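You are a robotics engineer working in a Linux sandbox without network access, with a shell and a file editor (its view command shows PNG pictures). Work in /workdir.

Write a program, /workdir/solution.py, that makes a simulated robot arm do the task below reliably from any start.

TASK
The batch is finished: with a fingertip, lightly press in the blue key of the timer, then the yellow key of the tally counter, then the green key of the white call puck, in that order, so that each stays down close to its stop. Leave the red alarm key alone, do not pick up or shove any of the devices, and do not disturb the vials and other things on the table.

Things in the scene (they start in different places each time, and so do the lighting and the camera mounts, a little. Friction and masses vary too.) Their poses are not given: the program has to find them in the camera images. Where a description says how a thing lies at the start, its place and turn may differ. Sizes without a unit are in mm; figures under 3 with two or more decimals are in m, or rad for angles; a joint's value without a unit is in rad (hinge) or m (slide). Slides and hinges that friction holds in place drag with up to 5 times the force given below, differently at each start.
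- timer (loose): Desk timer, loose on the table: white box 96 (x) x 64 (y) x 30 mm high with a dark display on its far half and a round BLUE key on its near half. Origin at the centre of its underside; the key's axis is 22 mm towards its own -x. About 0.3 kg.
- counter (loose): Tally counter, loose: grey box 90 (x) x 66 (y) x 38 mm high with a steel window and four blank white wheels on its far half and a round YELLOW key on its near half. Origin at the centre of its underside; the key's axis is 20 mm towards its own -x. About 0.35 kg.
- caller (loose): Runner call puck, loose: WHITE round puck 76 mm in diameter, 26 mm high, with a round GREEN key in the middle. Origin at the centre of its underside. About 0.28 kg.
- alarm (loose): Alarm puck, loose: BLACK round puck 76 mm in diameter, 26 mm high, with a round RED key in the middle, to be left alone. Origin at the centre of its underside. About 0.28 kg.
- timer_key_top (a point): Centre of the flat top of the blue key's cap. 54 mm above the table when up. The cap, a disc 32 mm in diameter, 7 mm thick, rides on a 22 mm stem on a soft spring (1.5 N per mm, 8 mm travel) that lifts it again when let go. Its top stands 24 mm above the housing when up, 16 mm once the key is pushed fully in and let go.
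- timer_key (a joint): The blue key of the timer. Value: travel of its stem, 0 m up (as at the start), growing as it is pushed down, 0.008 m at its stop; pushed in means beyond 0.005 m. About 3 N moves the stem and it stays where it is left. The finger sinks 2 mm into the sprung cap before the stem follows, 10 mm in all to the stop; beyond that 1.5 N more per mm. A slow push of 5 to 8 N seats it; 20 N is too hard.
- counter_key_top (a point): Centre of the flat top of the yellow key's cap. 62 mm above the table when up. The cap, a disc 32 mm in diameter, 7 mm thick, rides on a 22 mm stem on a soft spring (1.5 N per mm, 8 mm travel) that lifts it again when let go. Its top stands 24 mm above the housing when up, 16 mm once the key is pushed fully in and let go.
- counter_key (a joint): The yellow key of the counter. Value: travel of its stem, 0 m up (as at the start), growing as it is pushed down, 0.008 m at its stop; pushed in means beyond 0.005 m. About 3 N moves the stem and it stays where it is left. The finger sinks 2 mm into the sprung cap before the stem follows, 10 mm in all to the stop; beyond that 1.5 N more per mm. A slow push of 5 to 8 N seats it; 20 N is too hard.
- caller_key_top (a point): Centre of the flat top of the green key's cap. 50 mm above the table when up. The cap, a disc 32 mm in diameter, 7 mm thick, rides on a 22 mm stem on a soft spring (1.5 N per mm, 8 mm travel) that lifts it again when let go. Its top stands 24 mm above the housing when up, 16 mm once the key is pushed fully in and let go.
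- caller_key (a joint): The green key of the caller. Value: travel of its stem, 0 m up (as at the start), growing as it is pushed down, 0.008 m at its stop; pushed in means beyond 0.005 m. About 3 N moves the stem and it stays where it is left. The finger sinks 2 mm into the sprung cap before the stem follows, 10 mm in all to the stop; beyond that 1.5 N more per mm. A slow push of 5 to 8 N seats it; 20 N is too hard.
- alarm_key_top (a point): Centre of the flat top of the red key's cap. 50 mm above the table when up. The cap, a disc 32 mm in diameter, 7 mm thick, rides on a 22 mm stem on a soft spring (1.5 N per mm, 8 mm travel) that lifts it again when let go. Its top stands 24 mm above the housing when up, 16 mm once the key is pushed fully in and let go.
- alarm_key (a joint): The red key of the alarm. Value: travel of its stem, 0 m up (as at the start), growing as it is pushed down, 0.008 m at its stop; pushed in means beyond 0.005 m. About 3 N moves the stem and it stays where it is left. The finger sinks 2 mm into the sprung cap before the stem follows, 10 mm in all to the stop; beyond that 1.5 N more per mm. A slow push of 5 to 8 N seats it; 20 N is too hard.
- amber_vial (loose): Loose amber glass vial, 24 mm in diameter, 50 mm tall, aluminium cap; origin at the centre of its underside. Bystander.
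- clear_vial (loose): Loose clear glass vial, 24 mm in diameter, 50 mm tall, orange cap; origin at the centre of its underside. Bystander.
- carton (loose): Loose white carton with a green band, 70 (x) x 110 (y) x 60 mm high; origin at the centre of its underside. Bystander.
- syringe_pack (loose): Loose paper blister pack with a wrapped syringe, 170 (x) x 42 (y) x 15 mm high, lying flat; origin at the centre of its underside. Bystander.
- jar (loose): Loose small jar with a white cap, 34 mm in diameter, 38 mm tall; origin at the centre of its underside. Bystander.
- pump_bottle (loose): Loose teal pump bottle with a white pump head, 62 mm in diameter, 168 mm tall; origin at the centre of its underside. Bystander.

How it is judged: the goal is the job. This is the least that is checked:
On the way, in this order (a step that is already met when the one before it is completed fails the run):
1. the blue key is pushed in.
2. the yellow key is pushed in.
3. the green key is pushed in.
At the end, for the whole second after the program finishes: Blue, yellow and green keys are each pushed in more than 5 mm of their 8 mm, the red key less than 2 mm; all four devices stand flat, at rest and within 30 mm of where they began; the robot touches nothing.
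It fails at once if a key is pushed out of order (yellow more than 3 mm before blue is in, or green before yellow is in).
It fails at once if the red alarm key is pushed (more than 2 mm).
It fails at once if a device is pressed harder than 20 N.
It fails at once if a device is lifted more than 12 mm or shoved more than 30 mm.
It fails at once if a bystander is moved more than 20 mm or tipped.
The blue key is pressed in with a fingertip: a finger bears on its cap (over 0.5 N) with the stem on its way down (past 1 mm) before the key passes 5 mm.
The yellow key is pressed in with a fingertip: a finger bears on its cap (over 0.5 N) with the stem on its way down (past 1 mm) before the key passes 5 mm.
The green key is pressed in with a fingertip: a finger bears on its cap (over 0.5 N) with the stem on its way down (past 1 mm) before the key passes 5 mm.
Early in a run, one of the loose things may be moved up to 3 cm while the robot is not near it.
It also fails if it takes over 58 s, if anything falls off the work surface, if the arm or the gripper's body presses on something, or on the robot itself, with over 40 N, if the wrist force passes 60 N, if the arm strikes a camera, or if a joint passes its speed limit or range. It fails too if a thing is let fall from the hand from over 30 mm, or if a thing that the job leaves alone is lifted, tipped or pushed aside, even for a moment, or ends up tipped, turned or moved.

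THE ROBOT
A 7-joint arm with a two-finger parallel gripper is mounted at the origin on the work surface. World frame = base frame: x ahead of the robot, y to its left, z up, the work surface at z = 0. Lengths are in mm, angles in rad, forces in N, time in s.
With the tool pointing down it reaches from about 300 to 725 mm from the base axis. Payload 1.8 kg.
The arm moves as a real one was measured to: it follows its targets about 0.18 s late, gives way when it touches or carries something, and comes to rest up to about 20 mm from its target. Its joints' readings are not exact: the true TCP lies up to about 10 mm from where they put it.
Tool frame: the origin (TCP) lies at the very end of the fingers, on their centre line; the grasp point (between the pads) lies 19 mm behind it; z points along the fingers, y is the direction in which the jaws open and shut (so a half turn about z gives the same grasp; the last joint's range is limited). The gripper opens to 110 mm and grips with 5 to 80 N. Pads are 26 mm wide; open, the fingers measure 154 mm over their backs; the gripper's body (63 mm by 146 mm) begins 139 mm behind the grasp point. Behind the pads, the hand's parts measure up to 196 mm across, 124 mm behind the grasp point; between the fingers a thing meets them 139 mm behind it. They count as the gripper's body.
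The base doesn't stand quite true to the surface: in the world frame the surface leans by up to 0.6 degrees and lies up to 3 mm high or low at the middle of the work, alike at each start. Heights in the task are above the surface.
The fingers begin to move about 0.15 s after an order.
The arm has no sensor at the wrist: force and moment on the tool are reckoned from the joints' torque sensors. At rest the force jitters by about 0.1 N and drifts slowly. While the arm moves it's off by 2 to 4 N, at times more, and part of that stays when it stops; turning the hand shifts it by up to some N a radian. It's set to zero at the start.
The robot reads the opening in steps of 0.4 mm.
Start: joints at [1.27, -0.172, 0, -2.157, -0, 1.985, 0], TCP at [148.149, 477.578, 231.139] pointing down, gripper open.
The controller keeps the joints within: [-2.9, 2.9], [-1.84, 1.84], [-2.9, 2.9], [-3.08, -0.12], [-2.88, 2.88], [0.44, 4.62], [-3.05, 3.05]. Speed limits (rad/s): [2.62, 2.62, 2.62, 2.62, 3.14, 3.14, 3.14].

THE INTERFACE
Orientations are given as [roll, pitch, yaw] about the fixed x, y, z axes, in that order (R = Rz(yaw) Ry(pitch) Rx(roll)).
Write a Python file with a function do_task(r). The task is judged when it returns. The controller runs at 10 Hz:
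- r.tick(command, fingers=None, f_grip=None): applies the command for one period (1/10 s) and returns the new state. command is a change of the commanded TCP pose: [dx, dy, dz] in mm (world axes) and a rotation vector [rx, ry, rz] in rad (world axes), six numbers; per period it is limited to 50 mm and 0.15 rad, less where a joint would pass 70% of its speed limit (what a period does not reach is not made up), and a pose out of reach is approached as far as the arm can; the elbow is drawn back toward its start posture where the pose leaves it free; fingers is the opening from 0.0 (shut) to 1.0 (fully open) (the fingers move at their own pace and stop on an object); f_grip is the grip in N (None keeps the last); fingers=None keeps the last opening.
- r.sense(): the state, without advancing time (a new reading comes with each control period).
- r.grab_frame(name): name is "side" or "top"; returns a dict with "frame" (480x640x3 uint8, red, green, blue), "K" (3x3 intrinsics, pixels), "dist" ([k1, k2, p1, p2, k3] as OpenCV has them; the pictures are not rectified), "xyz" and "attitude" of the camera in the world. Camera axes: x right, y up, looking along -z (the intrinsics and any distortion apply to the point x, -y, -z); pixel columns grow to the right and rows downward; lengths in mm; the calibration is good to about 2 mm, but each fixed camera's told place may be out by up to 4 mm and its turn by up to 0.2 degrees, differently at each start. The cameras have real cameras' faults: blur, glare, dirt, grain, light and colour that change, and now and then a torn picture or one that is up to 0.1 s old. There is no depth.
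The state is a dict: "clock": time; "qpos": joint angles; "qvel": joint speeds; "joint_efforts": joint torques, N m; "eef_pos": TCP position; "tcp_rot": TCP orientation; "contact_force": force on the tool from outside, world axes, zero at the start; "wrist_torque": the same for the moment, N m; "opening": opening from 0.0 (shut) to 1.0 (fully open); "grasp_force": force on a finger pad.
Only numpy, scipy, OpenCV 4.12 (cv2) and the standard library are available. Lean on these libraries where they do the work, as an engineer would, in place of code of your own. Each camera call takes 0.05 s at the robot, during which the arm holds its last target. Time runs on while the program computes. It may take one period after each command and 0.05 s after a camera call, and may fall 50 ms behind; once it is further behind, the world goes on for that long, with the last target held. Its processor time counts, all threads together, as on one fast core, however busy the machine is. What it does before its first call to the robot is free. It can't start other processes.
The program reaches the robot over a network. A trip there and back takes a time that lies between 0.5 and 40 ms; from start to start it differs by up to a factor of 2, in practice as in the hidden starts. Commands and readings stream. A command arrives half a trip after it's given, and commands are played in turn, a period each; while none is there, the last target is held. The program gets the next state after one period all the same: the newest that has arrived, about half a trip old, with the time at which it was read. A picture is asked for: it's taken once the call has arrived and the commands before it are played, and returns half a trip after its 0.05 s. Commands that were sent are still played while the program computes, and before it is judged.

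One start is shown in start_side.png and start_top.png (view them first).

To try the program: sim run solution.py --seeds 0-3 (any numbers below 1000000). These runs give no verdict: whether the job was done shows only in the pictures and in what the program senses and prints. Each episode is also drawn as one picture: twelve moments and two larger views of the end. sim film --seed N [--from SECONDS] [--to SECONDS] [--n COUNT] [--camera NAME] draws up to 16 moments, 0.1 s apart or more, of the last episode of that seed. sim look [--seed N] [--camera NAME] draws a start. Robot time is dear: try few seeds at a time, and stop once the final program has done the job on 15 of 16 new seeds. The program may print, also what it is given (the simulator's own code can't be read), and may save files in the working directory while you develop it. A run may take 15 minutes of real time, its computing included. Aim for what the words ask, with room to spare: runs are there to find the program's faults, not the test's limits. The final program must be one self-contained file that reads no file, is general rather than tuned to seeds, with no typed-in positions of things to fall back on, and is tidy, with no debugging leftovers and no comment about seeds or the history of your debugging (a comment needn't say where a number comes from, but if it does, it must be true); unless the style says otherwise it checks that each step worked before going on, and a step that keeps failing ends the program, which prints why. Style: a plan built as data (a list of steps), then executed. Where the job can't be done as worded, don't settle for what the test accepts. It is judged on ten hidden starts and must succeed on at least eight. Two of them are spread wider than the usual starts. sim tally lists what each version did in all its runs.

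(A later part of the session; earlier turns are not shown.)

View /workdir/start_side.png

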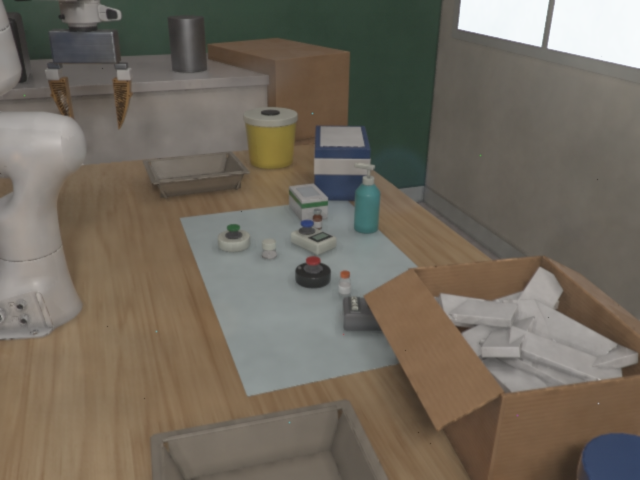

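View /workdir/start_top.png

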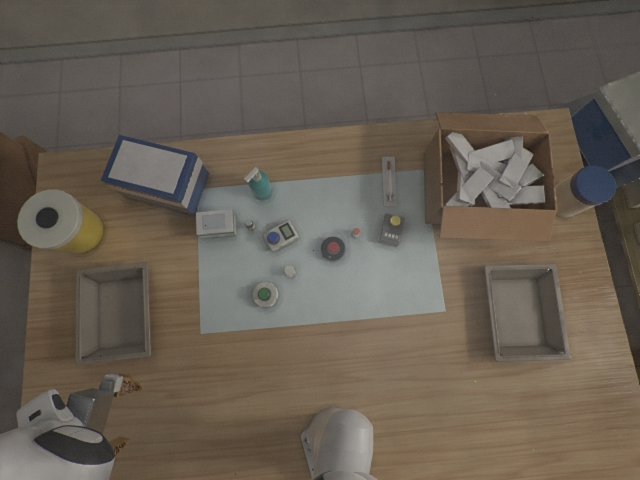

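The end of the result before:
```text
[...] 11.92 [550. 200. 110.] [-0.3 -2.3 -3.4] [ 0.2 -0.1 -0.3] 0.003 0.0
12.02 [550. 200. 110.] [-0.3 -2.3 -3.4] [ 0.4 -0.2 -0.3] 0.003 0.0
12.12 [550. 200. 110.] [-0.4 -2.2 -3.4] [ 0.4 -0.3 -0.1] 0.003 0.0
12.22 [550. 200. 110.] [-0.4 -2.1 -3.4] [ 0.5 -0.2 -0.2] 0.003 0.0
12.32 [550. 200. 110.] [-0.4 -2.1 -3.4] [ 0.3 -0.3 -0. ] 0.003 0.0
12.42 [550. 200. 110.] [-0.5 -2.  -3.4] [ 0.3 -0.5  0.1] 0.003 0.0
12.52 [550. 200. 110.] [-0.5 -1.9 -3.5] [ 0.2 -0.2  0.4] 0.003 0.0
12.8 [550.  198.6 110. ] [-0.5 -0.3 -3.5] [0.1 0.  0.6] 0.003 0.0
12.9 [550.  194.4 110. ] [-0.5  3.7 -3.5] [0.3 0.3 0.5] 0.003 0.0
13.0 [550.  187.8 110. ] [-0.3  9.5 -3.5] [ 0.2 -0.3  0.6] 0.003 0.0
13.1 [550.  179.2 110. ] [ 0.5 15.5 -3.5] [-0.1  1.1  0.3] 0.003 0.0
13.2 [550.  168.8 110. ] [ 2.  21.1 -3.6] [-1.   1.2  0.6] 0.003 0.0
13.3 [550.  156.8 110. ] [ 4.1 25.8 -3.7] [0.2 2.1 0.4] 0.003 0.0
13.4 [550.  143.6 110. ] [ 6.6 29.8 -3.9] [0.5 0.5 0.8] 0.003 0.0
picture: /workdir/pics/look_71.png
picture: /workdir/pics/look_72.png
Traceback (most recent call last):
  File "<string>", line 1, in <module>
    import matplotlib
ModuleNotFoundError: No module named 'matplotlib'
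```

```bash
cd /workdir; python3 -c "
import cv2,numpy as np
im=[cv2.imread(f'pics/look_{i}.png')[130:350,160:480] for i in range(13,73,2)]
cv2.imwrite('m1.png',np.vstack([np.hstack(im[i:i+6]) for i in range(0,30,6)]))
im=[cv2.imread(f'pics/look_{i}.png')[140:400,160:480] for i in range(14,73,2)]
cv2.imwrite('m2.png',np.vstack([np.hstack(im[i:i+6]) for i in range(0,30,6)]))
"
```

View /workdir/m1.png

View /workdir/m2.png

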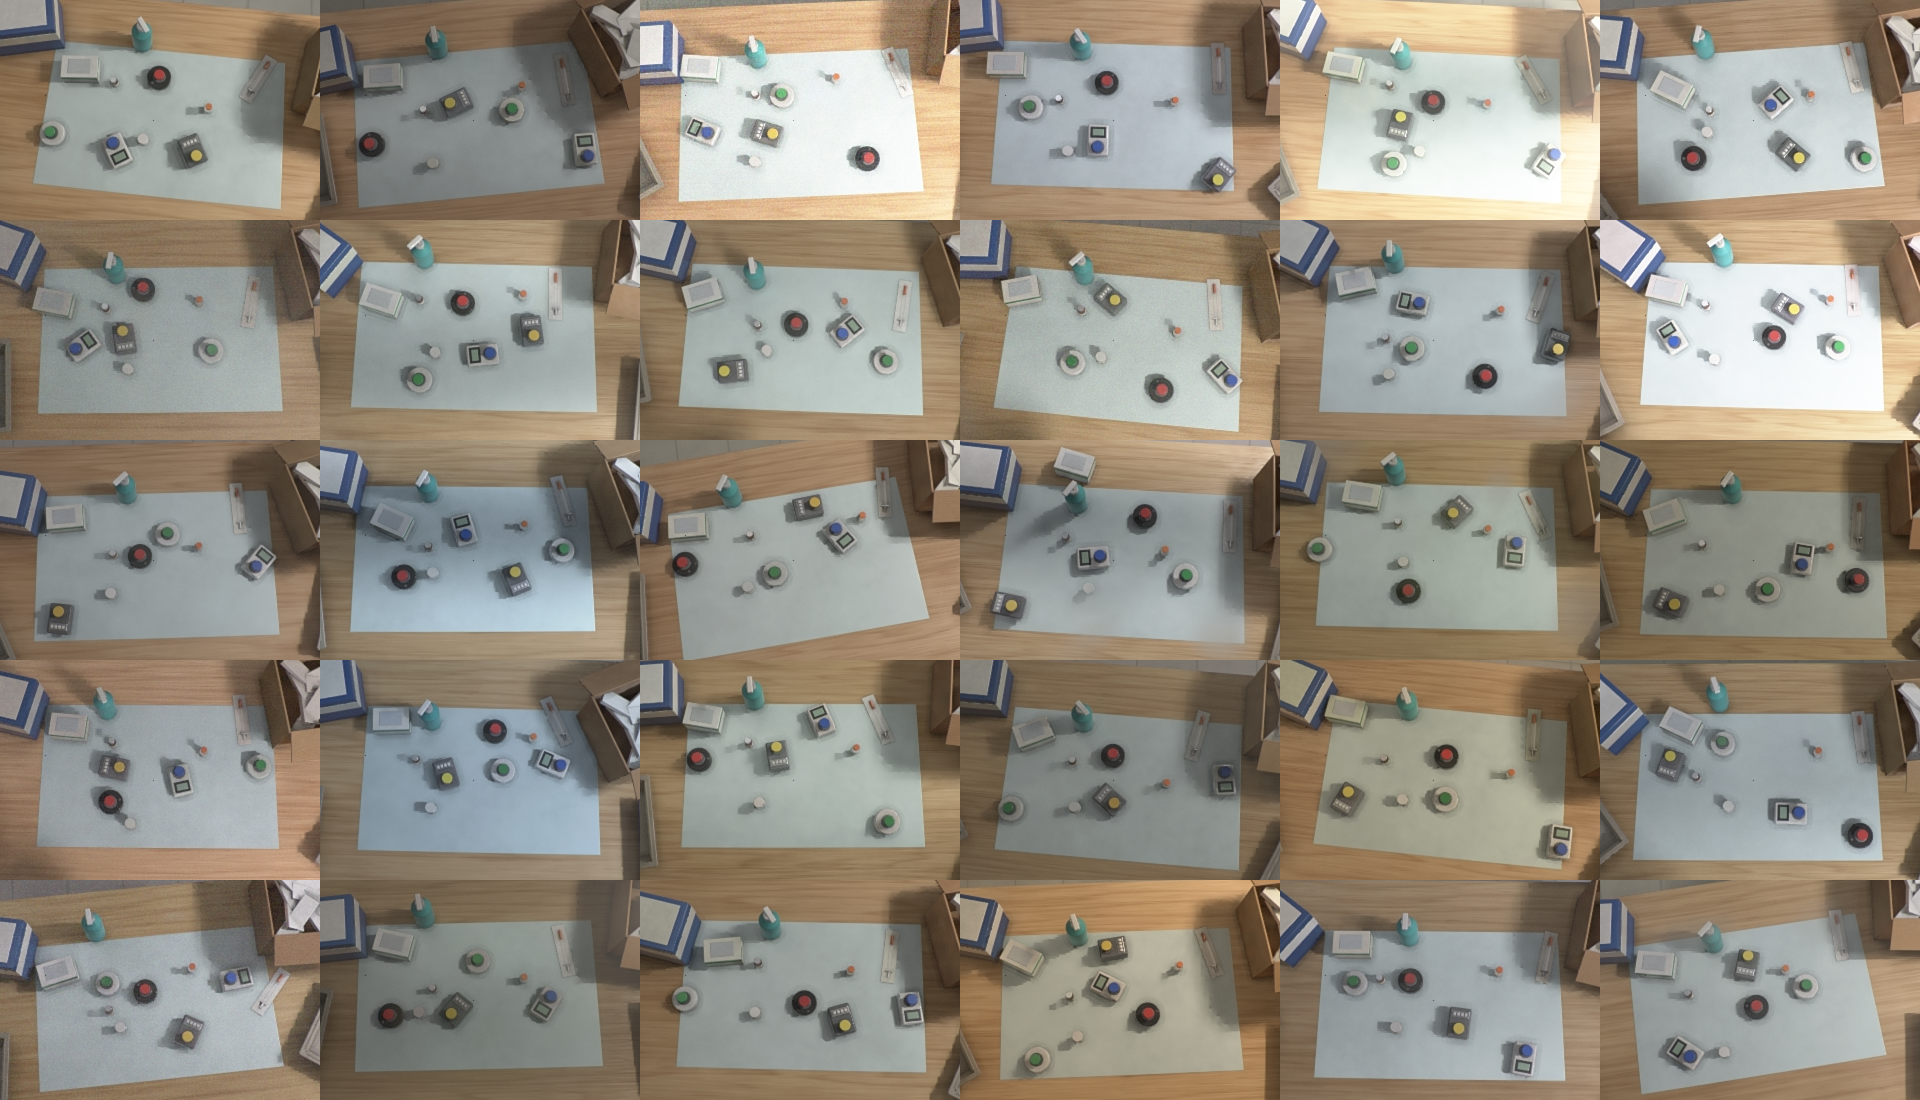

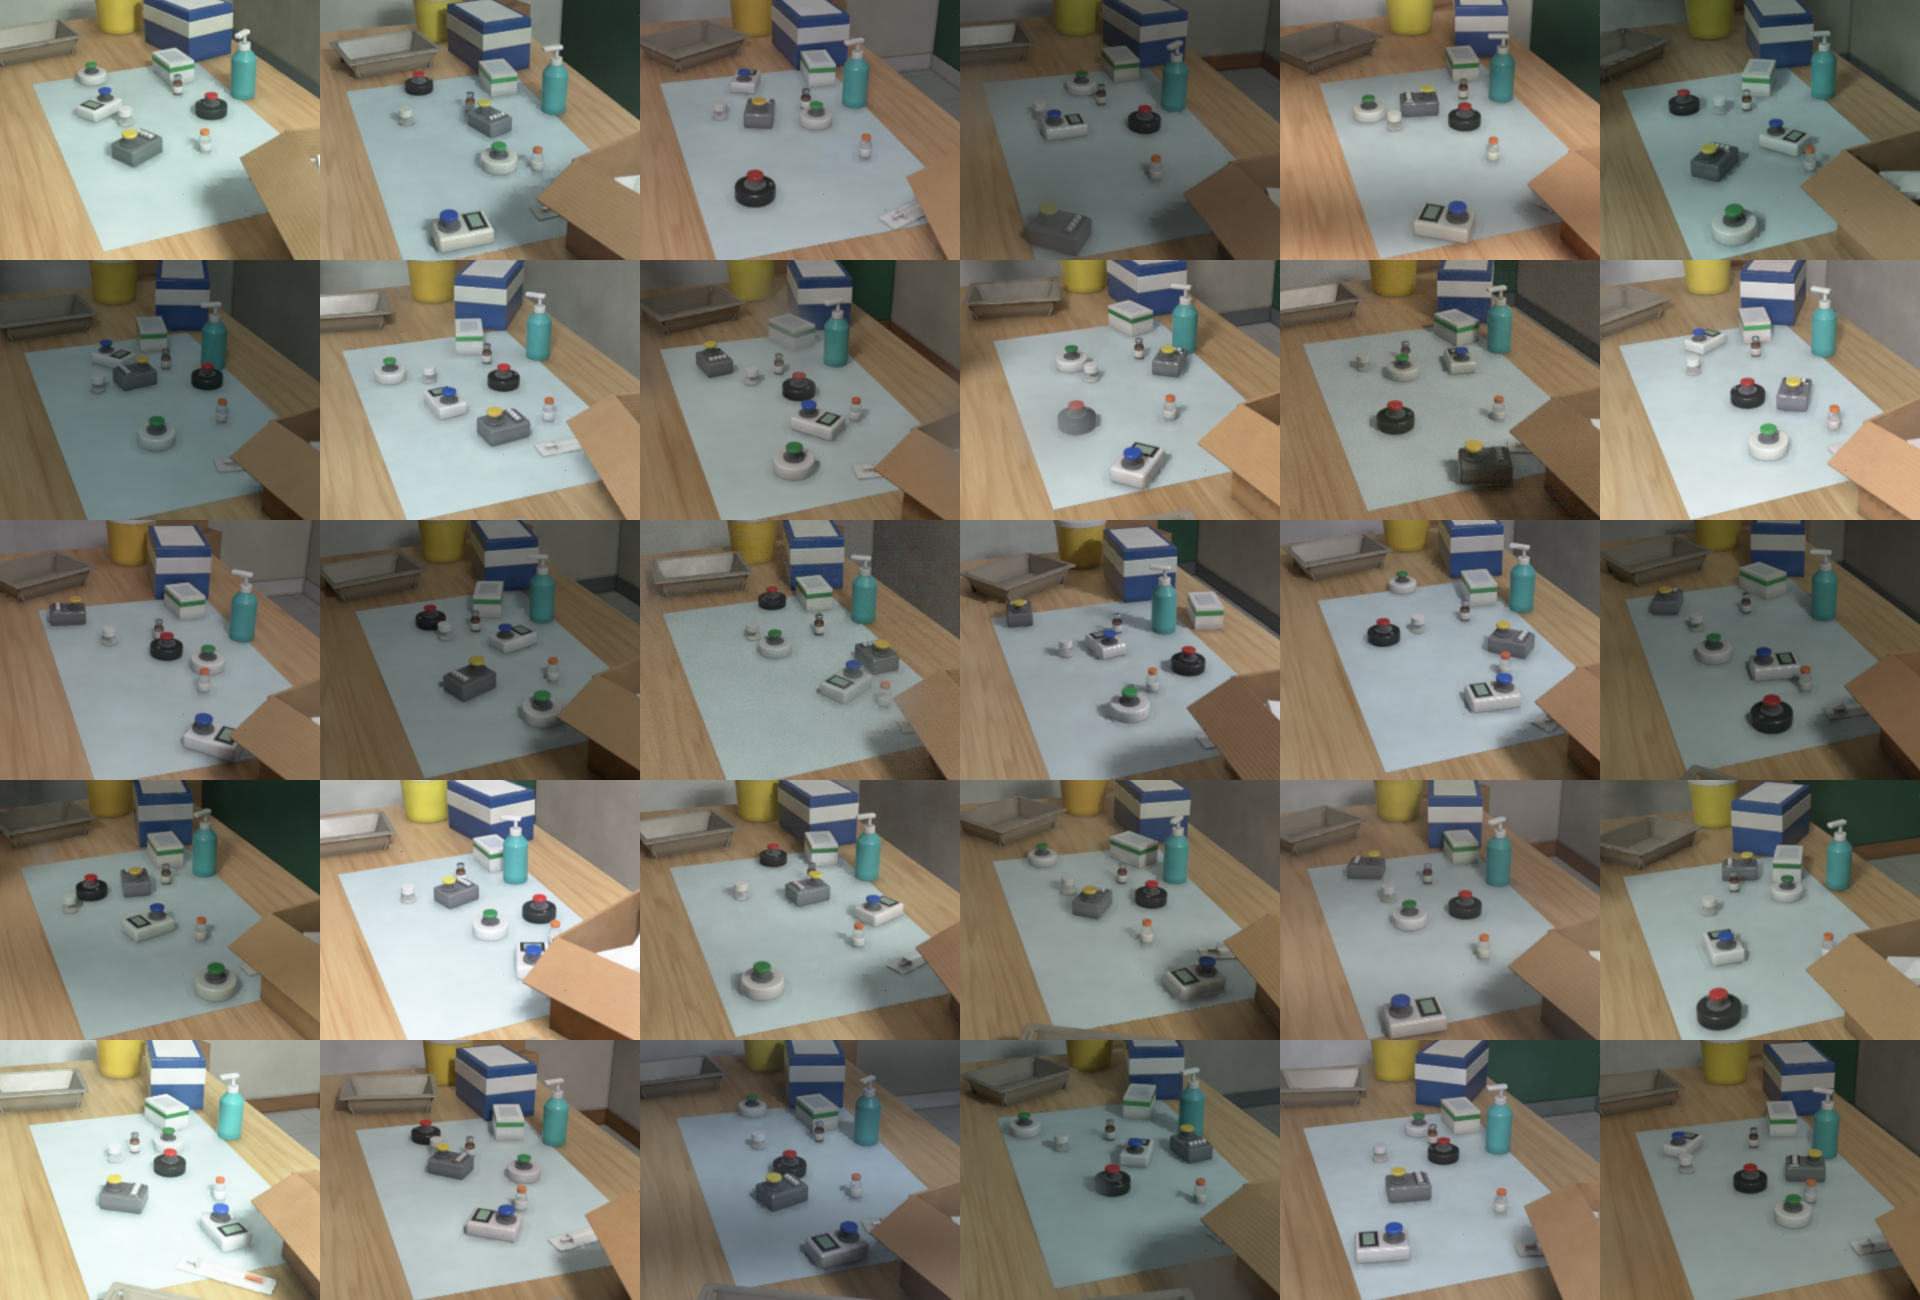

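```bash
cd /workdir; cat > vis.py <<'E'
import numpy as np, cv2
from scipy.spatial.transform import Rotation
class View:
    def __init__(s,shots):
        f=shots[0]
        s.rgb=np.median([x['frame'] for x in shots],axis=0).astype(np.float32)
        s.K,s.dist,s.xyz=np.array(f['K'],float),np.array(f['dist'],float),np.array(f['xyz'],float)
        s.R=np.diag([1.,-1,-1])@Rotation.from_euler('xyz',f['attitude']).as_matrix().T
    def pixel(s,P):
        P=np.asarray(P,float)
        return cv2.projectPoints(P.reshape(-1,3),cv2.Rodrigues(s.R)[0],-s.R@s.xyz,s.K,s.dist)[0].reshape(P.shape[:-1]+(2,))
    def point(s,uv,z):
        n=cv2.undistortPoints(np.array(uv,float).reshape(1,1,2),s.K,s.dist).ravel()
        d=s.R.T@np.r_[n,1];return s.xyz+d*(z-s.xyz[2])/d[2]
def tint(rgb,c):
    r,g,b=np.moveaxis(np.log(cv2.GaussianBlur(rgb,(0,0),.7)+10),2,0)
    return {'blue':b-np.maximum(r,g),'yellow':np.minimum(r,g)-b-np.abs(r-g)*.5,'green':g-np.maximum(r,b),'teal':np.minimum(g,b)-r}[c]
def discs(t,rad):
    core=cv2.GaussianBlur(t,(0,0),rad*.4)
    sm=cv2.GaussianBlur(t,(0,0),rad*.2)
    n=int(rad*1.6)+2;ring=np.zeros((2*n+1,2*n+1),np.uint8);cv2.circle(ring,(n,n),round(rad*1.6),1,1)
    return core-cv2.dilate(sm,ring)
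E
cat > t1.py <<'E'
from vis import *
import pickle
log,fr=pickle.load(open('d/ex1.pkl','rb'))
rows=[]
for i in range(1,73,2):
    rgb=cv2.imread(f'pics/look_{i}.png')[...,::-1].astype(np.float32)
    o='';crop=[]
    for c in('blue','yellow','green'):
        t=tint(rgb,c);d=discs(t,5.4);m=np.zeros_like(d);m[140:360,150:490]=1;d=d*m
        _,v,_,p=cv2.minMaxLoc(d);cv2.circle(d,p,12,0,-1);_,v2,_,p2=cv2.minMaxLoc(d)
        o+=f' | {c} {v:.2f} {p} 2nd {v2:.2f} {p2}'
        crop.append(cv2.resize(rgb[p[1]-16:p[1]+17,p[0]-16:p[0]+17,::-1],None,fx=3,fy=3))
    print(i,o);rows.append(np.hstack(crop))
cv2.imwrite('m1.png',np.vstack([np.hstack(rows[i:i+6]) for i in range(0,36,6)]))
E
python3 t1.py
```

View /workdir/m1.png

```text
1  | blue 0.38 (202, 233) 2nd 0.02 (474, 232) | yellow 0.54 (384, 281) 2nd 0.16 (357, 234) | green 0.27 (288, 276) 2nd 0.04 (261, 288)
3  | blue 0.42 (343, 241) 2nd 0.03 (430, 158) | yellow 0.41 (396, 248) 2nd 0.07 (374, 219) | green 0.32 (294, 239) 2nd 0.08 (356, 245)
5  | blue 0.33 (317, 215) 2nd 0.01 (467, 205) | yellow 0.35 (427, 252) 2nd 0.11 (374, 210) | green 0.29 (280, 265) 2nd 0.05 (329, 225)
7  | blue 0.38 (408, 261) 2nd 0.03 (485, 172) | yellow 0.42 (334, 244) 2nd 0.07 (363, 240) | green 0.29 (310, 198) 2nd 0.07 (393, 256)
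9  | blue 0.38 (370, 268) 2nd 0.01 (203, 194) | yellow 0.50 (326, 246) 2nd 0.15 (365, 228) | green 0.30 (256, 234) 2nd 0.06 (384, 264)
11  | blue 0.43 (358, 291) 2nd 0.02 (481, 279) | yellow 0.43 (307, 238) 2nd 0.05 (256, 221) | green 0.31 (358, 230) 2nd 0.07 (373, 294)
13  | blue 0.42 (272, 272) 2nd 0.01 (465, 318) | yellow 0.41 (356, 285) 2nd 0.11 (368, 237) | green 0.33 (210, 261) 2nd 0.07 (279, 286)
15  | blue 0.38 (428, 285) 2nd 0.01 (475, 265) | yellow 0.44 (289, 232) 2nd 0.09 (361, 215) | green 0.33 (352, 238) 2nd 0.07 (424, 271)
17  | blue 0.39 (226, 262) 2nd 0.03 (463, 154) | yellow 0.43 (292, 263) 2nd 0.07 (355, 207) | green 0.34 (301, 223) 2nd 0.07 (215, 258)
19  | blue 0.40 (297, 276) 2nd 0.01 (479, 279) | yellow 0.51 (417, 309) 2nd 0.08 (374, 230) | green 0.25 (228, 235) 2nd 0.07 (298, 262)
21  | blue 0.23 (435, 284) 2nd 0.01 (461, 328) | yellow 0.44 (280, 246) 2nd 0.08 (270, 216) | green 0.28 (272, 293) 2nd 0.03 (425, 295)
23  | blue 0.42 (330, 234) 2nd 0.02 (474, 249) | yellow 0.48 (358, 287) 2nd 0.09 (371, 225) | green 0.34 (425, 287) 2nd 0.07 (341, 226)
25  | blue 0.36 (235, 258) 2nd 0.03 (155, 321) | yellow 0.35 (282, 240) 2nd 0.08 (358, 210) | green 0.19 (372, 259) 2nd 0.06 (248, 250)
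27  | blue 0.38 (330, 262) 2nd 0.01 (255, 156) | yellow 0.43 (373, 245) 2nd 0.09 (363, 204) | green 0.34 (258, 289) 2nd 0.07 (315, 264)
29  | blue 0.38 (362, 243) 2nd 0.01 (217, 184) | yellow 0.45 (244, 280) 2nd 0.07 (277, 236) | green 0.28 (407, 270) 2nd 0.07 (373, 235)
31  | blue 0.41 (431, 290) 2nd 0.01 (221, 181) | yellow 0.41 (314, 209) 2nd 0.05 (281, 221) | green 0.33 (271, 271) 2nd 0.06 (419, 279)
33  | blue 0.40 (299, 212) 2nd 0.01 (462, 196) | yellow 0.29 (438, 259) 2nd 0.10 (268, 284) | green 0.31 (291, 257) 2nd 0.05 (284, 210)
35  | blue 0.47 (233, 251) 2nd 0.01 (448, 332) | yellow 0.46 (353, 219) 2nd 0.05 (390, 209) | green 0.33 (399, 256) 2nd 0.06 (228, 239)
37  | blue 0.30 (416, 256) 2nd 0.01 (450, 226) | yellow 0.39 (218, 301) 2nd 0.07 (273, 245) | green 0.24 (327, 222) 2nd 0.05 (424, 245)
39  | blue 0.41 (305, 224) 2nd 0.01 (448, 234) | yellow 0.50 (354, 261) 2nd 0.20 (364, 214) | green 0.26 (403, 238) 2nd 0.06 (302, 211)
41  | blue 0.36 (356, 218) 2nd 0.01 (465, 311) | yellow 0.39 (334, 192) 2nd 0.08 (381, 206) | green 0.30 (294, 262) 2nd 0.07 (365, 230)
43  | blue 0.41 (299, 245) 2nd 0.01 (470, 257) | yellow 0.39 (211, 295) 2nd 0.10 (364, 240) | green 0.35 (386, 264) 2nd 0.07 (285, 247)
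45  | blue 0.32 (397, 231) 2nd 0.01 (421, 184) | yellow 0.35 (332, 202) 2nd 0.08 (366, 220) | green 0.32 (197, 238) 2nd 0.06 (394, 246)
47  | blue 0.38 (362, 254) 2nd 0.01 (462, 309) | yellow 0.47 (234, 294) 2nd 0.04 (390, 237) | green 0.43 (327, 278) 2nd 0.06 (363, 241)
49  | blue 0.34 (338, 241) 2nd 0.01 (464, 212) | yellow 0.37 (279, 236) 2nd 0.06 (290, 293) | green 0.28 (420, 234) 2nd 0.04 (342, 257)
51  | blue 0.37 (400, 234) 2nd 0.01 (265, 182) | yellow 0.52 (286, 248) 2nd 0.21 (373, 207) | green 0.27 (343, 238) 2nd 0.06 (287, 248)
53  | blue 0.42 (344, 193) 2nd 0.01 (267, 209) | yellow 0.45 (296, 217) 2nd 0.09 (375, 217) | green 0.36 (408, 291) 2nd 0.08 (338, 183)
55  | blue 0.27 (426, 241) 2nd 0.01 (452, 227) | yellow 0.34 (313, 272) 2nd 0.06 (366, 252) | green 0.30 (208, 277) 2nd 0.05 (425, 255)
57  | blue 0.40 (441, 318) 2nd 0.00 (224, 179) | yellow 0.39 (228, 261) 2nd 0.01 (387, 245) | green 0.40 (325, 268) 2nd 0.07 (441, 304)
59  | blue 0.40 (358, 282) 2nd 0.01 (483, 181) | yellow 0.51 (230, 226) 2nd 0.11 (377, 221) | green 0.17 (281, 211) 2nd 0.06 (343, 282)
61  | blue 0.38 (391, 227) 2nd 0.02 (239, 350) | yellow 0.36 (347, 286) 2nd 0.04 (434, 153) | green 0.21 (265, 231) 2nd 0.05 (404, 226)
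63  | blue 0.26 (391, 245) 2nd 0.02 (452, 207) | yellow 0.37 (291, 263) 2nd 0.10 (363, 227) | green 0.30 (317, 209) 2nd 0.06 (382, 259)
65  | blue 0.32 (431, 249) 2nd 0.02 (460, 172) | yellow 0.44 (364, 275) 2nd 0.08 (370, 220) | green 0.32 (202, 247) 2nd 0.06 (432, 264)
67  | blue 0.50 (313, 237) 2nd 0.02 (489, 163) | yellow 0.40 (306, 195) 2nd 0.05 (301, 232) | green 0.35 (235, 309) 2nd 0.07 (302, 232)
69  | blue 0.37 (406, 300) 2nd 0.01 (258, 225) | yellow 0.42 (338, 278) 2nd 0.06 (378, 221) | green 0.24 (233, 230) 2nd 0.07 (402, 316)
71  | blue 0.42 (249, 306) 2nd 0.01 (441, 193) | yellow 0.37 (307, 205) 2nd 0.07 (345, 219) | green 0.25 (366, 234) 2nd 0.07 (237, 298)
[ WARN:0@3.455] global loadsave.cpp:1063 imwrite_ Unsupported depth image for selected encoder is fallbacked to CV_8U.
```

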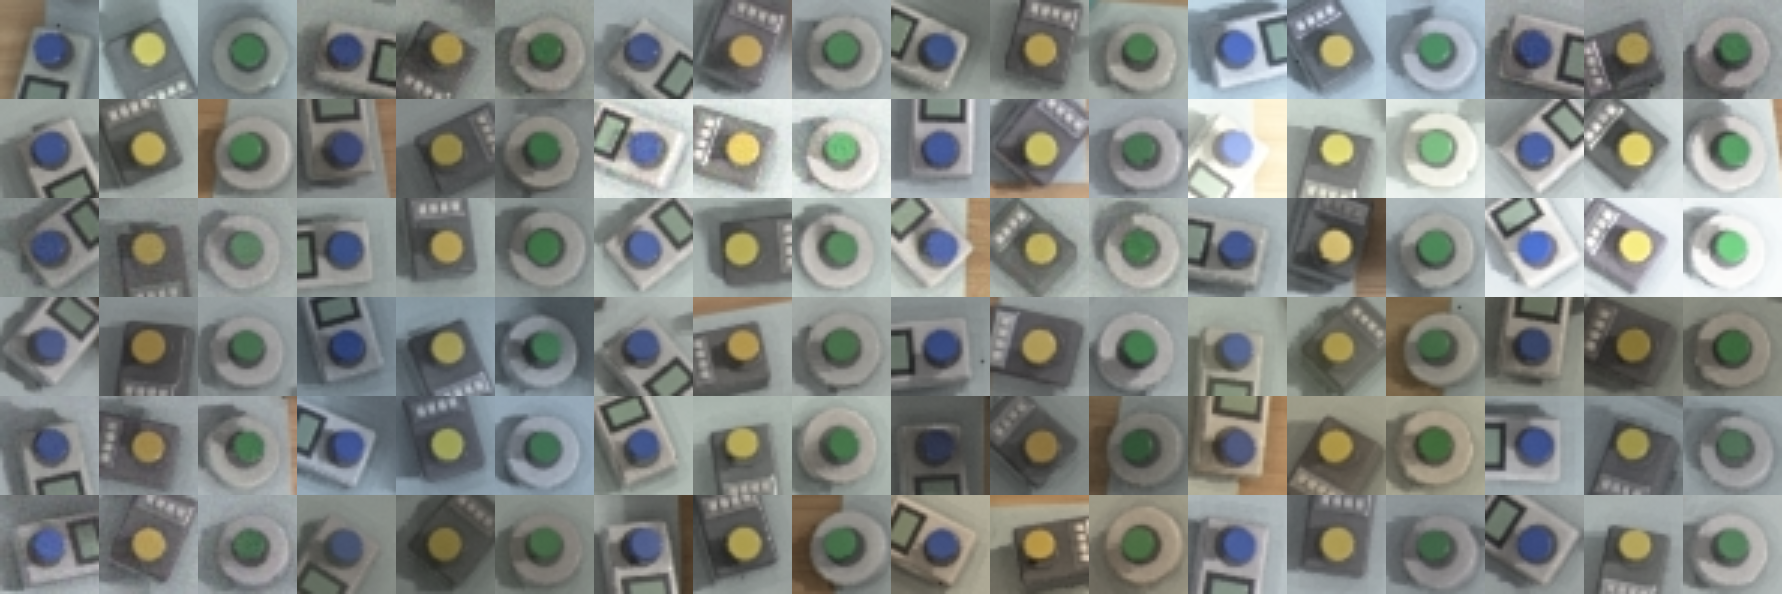

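```bash
cd /workdir; (cat vis.py; cat <<'E'
import pickle
from scipy import ndimage
H={'blue':54,'yellow':62,'green':50}
def find(v,c):
    t=tint(v.rgb,c);d=discs(t,5.4);m=np.zeros_like(d);m[140:360,150:490]=1
    _,s,_,p=cv2.minMaxLoc(d*m)
    w=np.clip(t[p[1]-8:p[1]+9,p[0]-8:p[0]+9]-(t[p[1],p[0]]-s*.6),0,s*.3)
    cy,cx=ndimage.center_of_mass(w)
    return v.point((p[0]-8+cx,p[1]-8+cy),H[c]-3)
def do_task(r):
    log=[];fr=[];s=r.sense();cmd=np.array(s['eef_pos'],float);tag=''
    def snap(tag,cams=('top','side'),n=1):
        for c in cams: fr.append((tag,c,[r.grab_frame(c) for _ in range(n)],r.sense()))
    def tick(d):
        nonlocal cmd,s
        s=r.tick([*d,0,0,0],fingers=0.0,f_grip=30); cmd=cmd+d; log.append((tag,cmd.copy(),s)); return s
    def go(p,T,w=5):
        pol=lambda p:np.array([np.hypot(p[0],p[1]),np.arctan2(p[1],p[0]),p[2]])
        a,b=pol(cmd),pol(p);n=int(T*10)
        for i in range(1,n+1):
            t=i/n;q=a+(b-a)*t*t*(3-2*t);tick(np.array([q[0]*np.cos(q[1]),q[0]*np.sin(q[1]),q[2]])-cmd)
        for i in range(w):tick(np.zeros(3))
    for i in range(9):
        snap('idle',('top',));[tick(np.zeros(3)) for _ in range(7)]
    snap('start',n=3)
    v=View(fr[-2][2]);K={c:find(v,c) for c in H};print(K)
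    for c in H:
        k=K[c];tag='move'
        go([k[0],k[1],210],2.2,0);go([k[0],k[1],H[c]+35],1.1,5);tag=c+'aim'
        for i in range(10):tick(.25*(np.array([k[0],k[1],H[c]+25])-s['eef_pos']))
        for i in range(2):tick(np.zeros(3))
        snap(c,('side',),3);tag=c
        f0=s['contact_force'][2]
        for i in range(65):
            e=.12*(k[:2]-s['eef_pos'][:2])
            tick(np.r_[e,-1.0])
            if s['contact_force'][2]-f0>11 or s['eef_pos'][2]<H[c]-26:break
        for i in range(4):tick(np.zeros(3))
        snap(c+'down',('side',))
        for i in range(20):tick(np.array([0,0,1.5]))
        tag='move';go([cmd[0],cmd[1],210],.9,0);snap(c+'after')
    pickle.dump((log,fr,K),open(f'd/ex2_{int(K["blue"][0])}.pkl','wb'))
E
) > ex2.py; sim run ex2.py --seeds 2-4; ls d
```

```text
seed 2: ran (52.24 s, 0.16 s of it while the program computed)
  peaks (forces smoothed over 0.04 s; joint_speed as a share of its limit): {'wrist_N': 12.37, 'joint_speed': 0.31}
  printed:
    {'blue': array([554.34987098, -81.31575134,  51.        ]), 'yellow': array([ 516.11024677, -237.21911476,   59.        ]), 'green': array([576.49216665,  62.8591569 ,  47.        ])}
seed 3: ran (50.88 s, 0.23 s of it while the program computed)
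  peaks (forces smoothed over 0.04 s; joint_speed as a share of its limit): {'wrist_N': 14.18, 'joint_speed': 0.29}
  printed:
    {'blue': array([620.60248432,  23.9614667 ,  51.        ]), 'yellow': array([ 510.78591345, -306.38826663,   59.        ]), 'green': array([466.49205487, 130.84182298,  47.        ])}
seed 4: ran (52.06 s, 0.11 s of it while the program computed)
  peaks (forces smoothed over 0.04 s; joint_speed as a share of its limit): {'wrist_N': 14.09, 'joint_speed': 0.31}
  printed:
    {'blue': array([ 522.81875066, -262.56521234,   51.        ]), 'yellow': array([553.90491255, -39.57919059,  59.        ]), 'green': array([698.07530981,  45.10441127,  47.        ])}
seed 2 drawn, picture: /workdir/pics/film_4_2.png
seed 3 drawn, picture: /workdir/pics/film_4_3.png
seed 4 drawn, picture: /workdir/pics/film_4_4.png
3 run
ex1.pkl
ex2_522.pkl
ex2_554.pkl
ex2_620.pkl
```

```bash
cd /workdir; cat > pl.py <<'E'
import numpy as np,cv2
def plot(series,xr,yr,title,w=620,h=400):
    im=np.full((h,w,3),255,np.uint8)
    f=lambda x,y:(int((x-xr[0])/(xr[1]-xr[0])*w),int(h-(y-yr[0])/(yr[1]-yr[0])*h))
    for x in range(xr[0],xr[1],2): cv2.line(im,f(x,yr[0]),f(x,yr[1]),(225,)*3);cv2.putText(im,str(x),f(x,yr[0]+.2),0,.35,(0,0,0))
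    for y in range(yr[0],yr[1],2): cv2.line(im,f(xr[0],y),f(xr[1],y),(225,)*3);cv2.putText(im,str(y),f(xr[0],y),0,.35,(0,0,0))
    for (X,Y),col in zip(series,[(200,0,0),(0,0,220),(0,150,0),(150,0,150)]):
        P=[f(x,y) for x,y in zip(X,Y)];cv2.polylines(im,[np.int32(P)],False,col)
        for p in P:cv2.circle(im,p,2,col,-1)
    cv2.putText(im,title,(40,20),0,.5,(0,0,0));return im
E
cat > t2.py <<'E'
import pickle,glob
from vis import *;from pl import *
np.set_printoptions(suppress=True,linewidth=200)
H={'blue':54,'yellow':62,'green':50};rows=[];r2=[]
for n in('554','620','522'):
    log,fr,K=pickle.load(open(f'd/ex2_{n}.pkl','rb'));row=[];q=[]
    for c in H:
        L=[(x[1],x[2]) for x in log if x[0]==c]
        z=np.array([H[c]-s['eef_pos'][2] for _,s in L]);F=np.array([s['contact_force'][2] for _,s in L]);zc=np.array([H[c]-k[2] for k,_ in L])
        row.append(plot([(z,F),(z,zc-z)],(-26,28),(-6,18),n+c))
        print(n,c,'xy err',np.array([s['eef_pos'][:2]-K[c][:2] for _,s in L[::8]]).round(1).tolist())
        for t in(c,c+'down',c+'after'):
            f=[x for x in fr if x[0]==t and x[1]=='side'][0];v=View(f[2]);p=v.pixel(K[c]);k=4
            im=cv2.resize(cv2.getRectSubPix(v.rgb[...,::-1].copy(),(53,101),(p[0],p[1]-30)),None,fx=k,fy=k,interpolation=cv2.INTER_CUBIC)
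            for P in(K[c],f[3]['eef_pos']):
                u=(v.pixel(P)-p+[26.5,80.5])*k;cv2.circle(im,tuple(int(a) for a in u),2,(0,0,255),-1)
            q.append(im)
    rows.append(np.hstack(row));r2.append(np.hstack(q))
    I=[x for x in fr if x[0] in('idle','start') and x[1]=='top']
    g=[cv2.GaussianBlur(View(x[2]).rgb[130:360,150:490].mean(2),(0,0),1.5) for x in I];g=[a/a.mean() for a in g]
    print([(round(x[3]['clock'],1),round(float(np.abs(a-g[0]).max()),2)) for x,a in zip(I,g)])
cv2.imwrite('m1.png',np.vstack(rows));cv2.imwrite('m2.png',np.clip(np.vstack(r2),0,255).astype(np.uint8))
E
python3 t2.py
```

View /workdir/m1.png

View /workdir/m2.png

```text
554 blue xy err [[2.0, 0.7], [2.1, 1.1], [2.9, -0.4], [2.4, -0.5], [2.4, -0.5], [2.4, -0.4], [2.2, -0.3], [2.2, -0.2], [2.2, -0.2], [2.8, -0.3]]
554 yellow xy err [[1.9, -0.8], [1.3, -0.3], [2.4, -0.9], [2.6, -1.0], [2.5, -0.9], [2.4, -0.8], [2.4, -0.7], [2.4, -0.7], [2.4, -0.7], [2.8, -0.9], [2.8, -0.9]]
554 green xy err [[-0.3, -0.8], [-0.1, -0.8], [1.1, -0.5], [1.7, -0.3], [1.8, -0.3], [1.7, -0.2], [1.7, -0.1], [1.7, -0.0], [1.7, -0.0], [2.8, 0.1]]
[(0.1, 0.0), (0.8, 0.08), (1.6, 0.07), (2.4, 0.06), (3.2, 0.08), (4.0, 0.06), (4.8, 0.05), (5.6, 0.07), (6.3, 0.05), (7.3, 0.05)]
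620 blue xy err [[-1.9, -0.6], [-0.7, -0.4], [0.5, -0.3], [1.2, -0.2], [1.3, -0.2], [1.3, -0.1], [1.3, -0.1], [1.2, -0.0], [1.3, -0.0], [2.6, -0.0]]
620 yellow xy err [[-1.2, 1.6], [-0.1, 1.0], [0.9, 0.2], [1.6, -0.4], [1.6, -0.4], [1.6, -0.4], [1.6, -0.4], [1.7, -0.4], [2.5, -1.0]]
620 green xy err [[-1.0, -0.1], [0.4, 0.1], [1.6, 0.5], [2.2, 0.7], [2.1, 0.7], [2.0, 0.7], [1.9, 0.8], [2.0, 0.9], [2.0, 0.9], [2.5, 1.0]]
[(0.1, 0.0), (0.8, 0.02), (1.6, 0.02), (2.4, 0.02), (3.2, 0.02), (4.0, 0.02), (4.8, 0.02), (5.5, 0.02), (6.3, 0.02), (7.2, 0.03)]
522 blue xy err [[21.9, -13.1], [4.2, -1.6], [-2.2, 1.9], [-2.2, 1.9], [-2.1, 1.8], [-2.1, 1.8], [-2.0, 1.7], [-2.0, 1.7], [-0.4, 0.2], [2.6, -2.3]]
522 yellow xy err [[15.0, -11.1], [7.3, -4.6], [1.8, -1.5], [1.7, -1.3], [1.6, -1.1], [1.3, -0.5], [1.2, -0.4], [1.2, -0.4], [1.2, -0.3], [1.6, -0.3], [1.7, -0.3]]
522 green xy err [[16.1, -6.0], [7.2, -3.2], [-3.0, -1.0], [-3.0, -0.9], [-3.0, -0.8], [-2.9, -0.7], [-2.9, -0.6], [-2.9, -0.5], [-1.1, 0.1], [2.4, 1.2]]
[(0.1, 0.0), (0.9, 0.13), (1.7, 0.03), (2.5, 0.13), (3.2, 0.04), (4.0, 0.08), (4.8, 0.12), (5.6, 0.07), (6.4, 0.12), (7.4, 0.11)]
```

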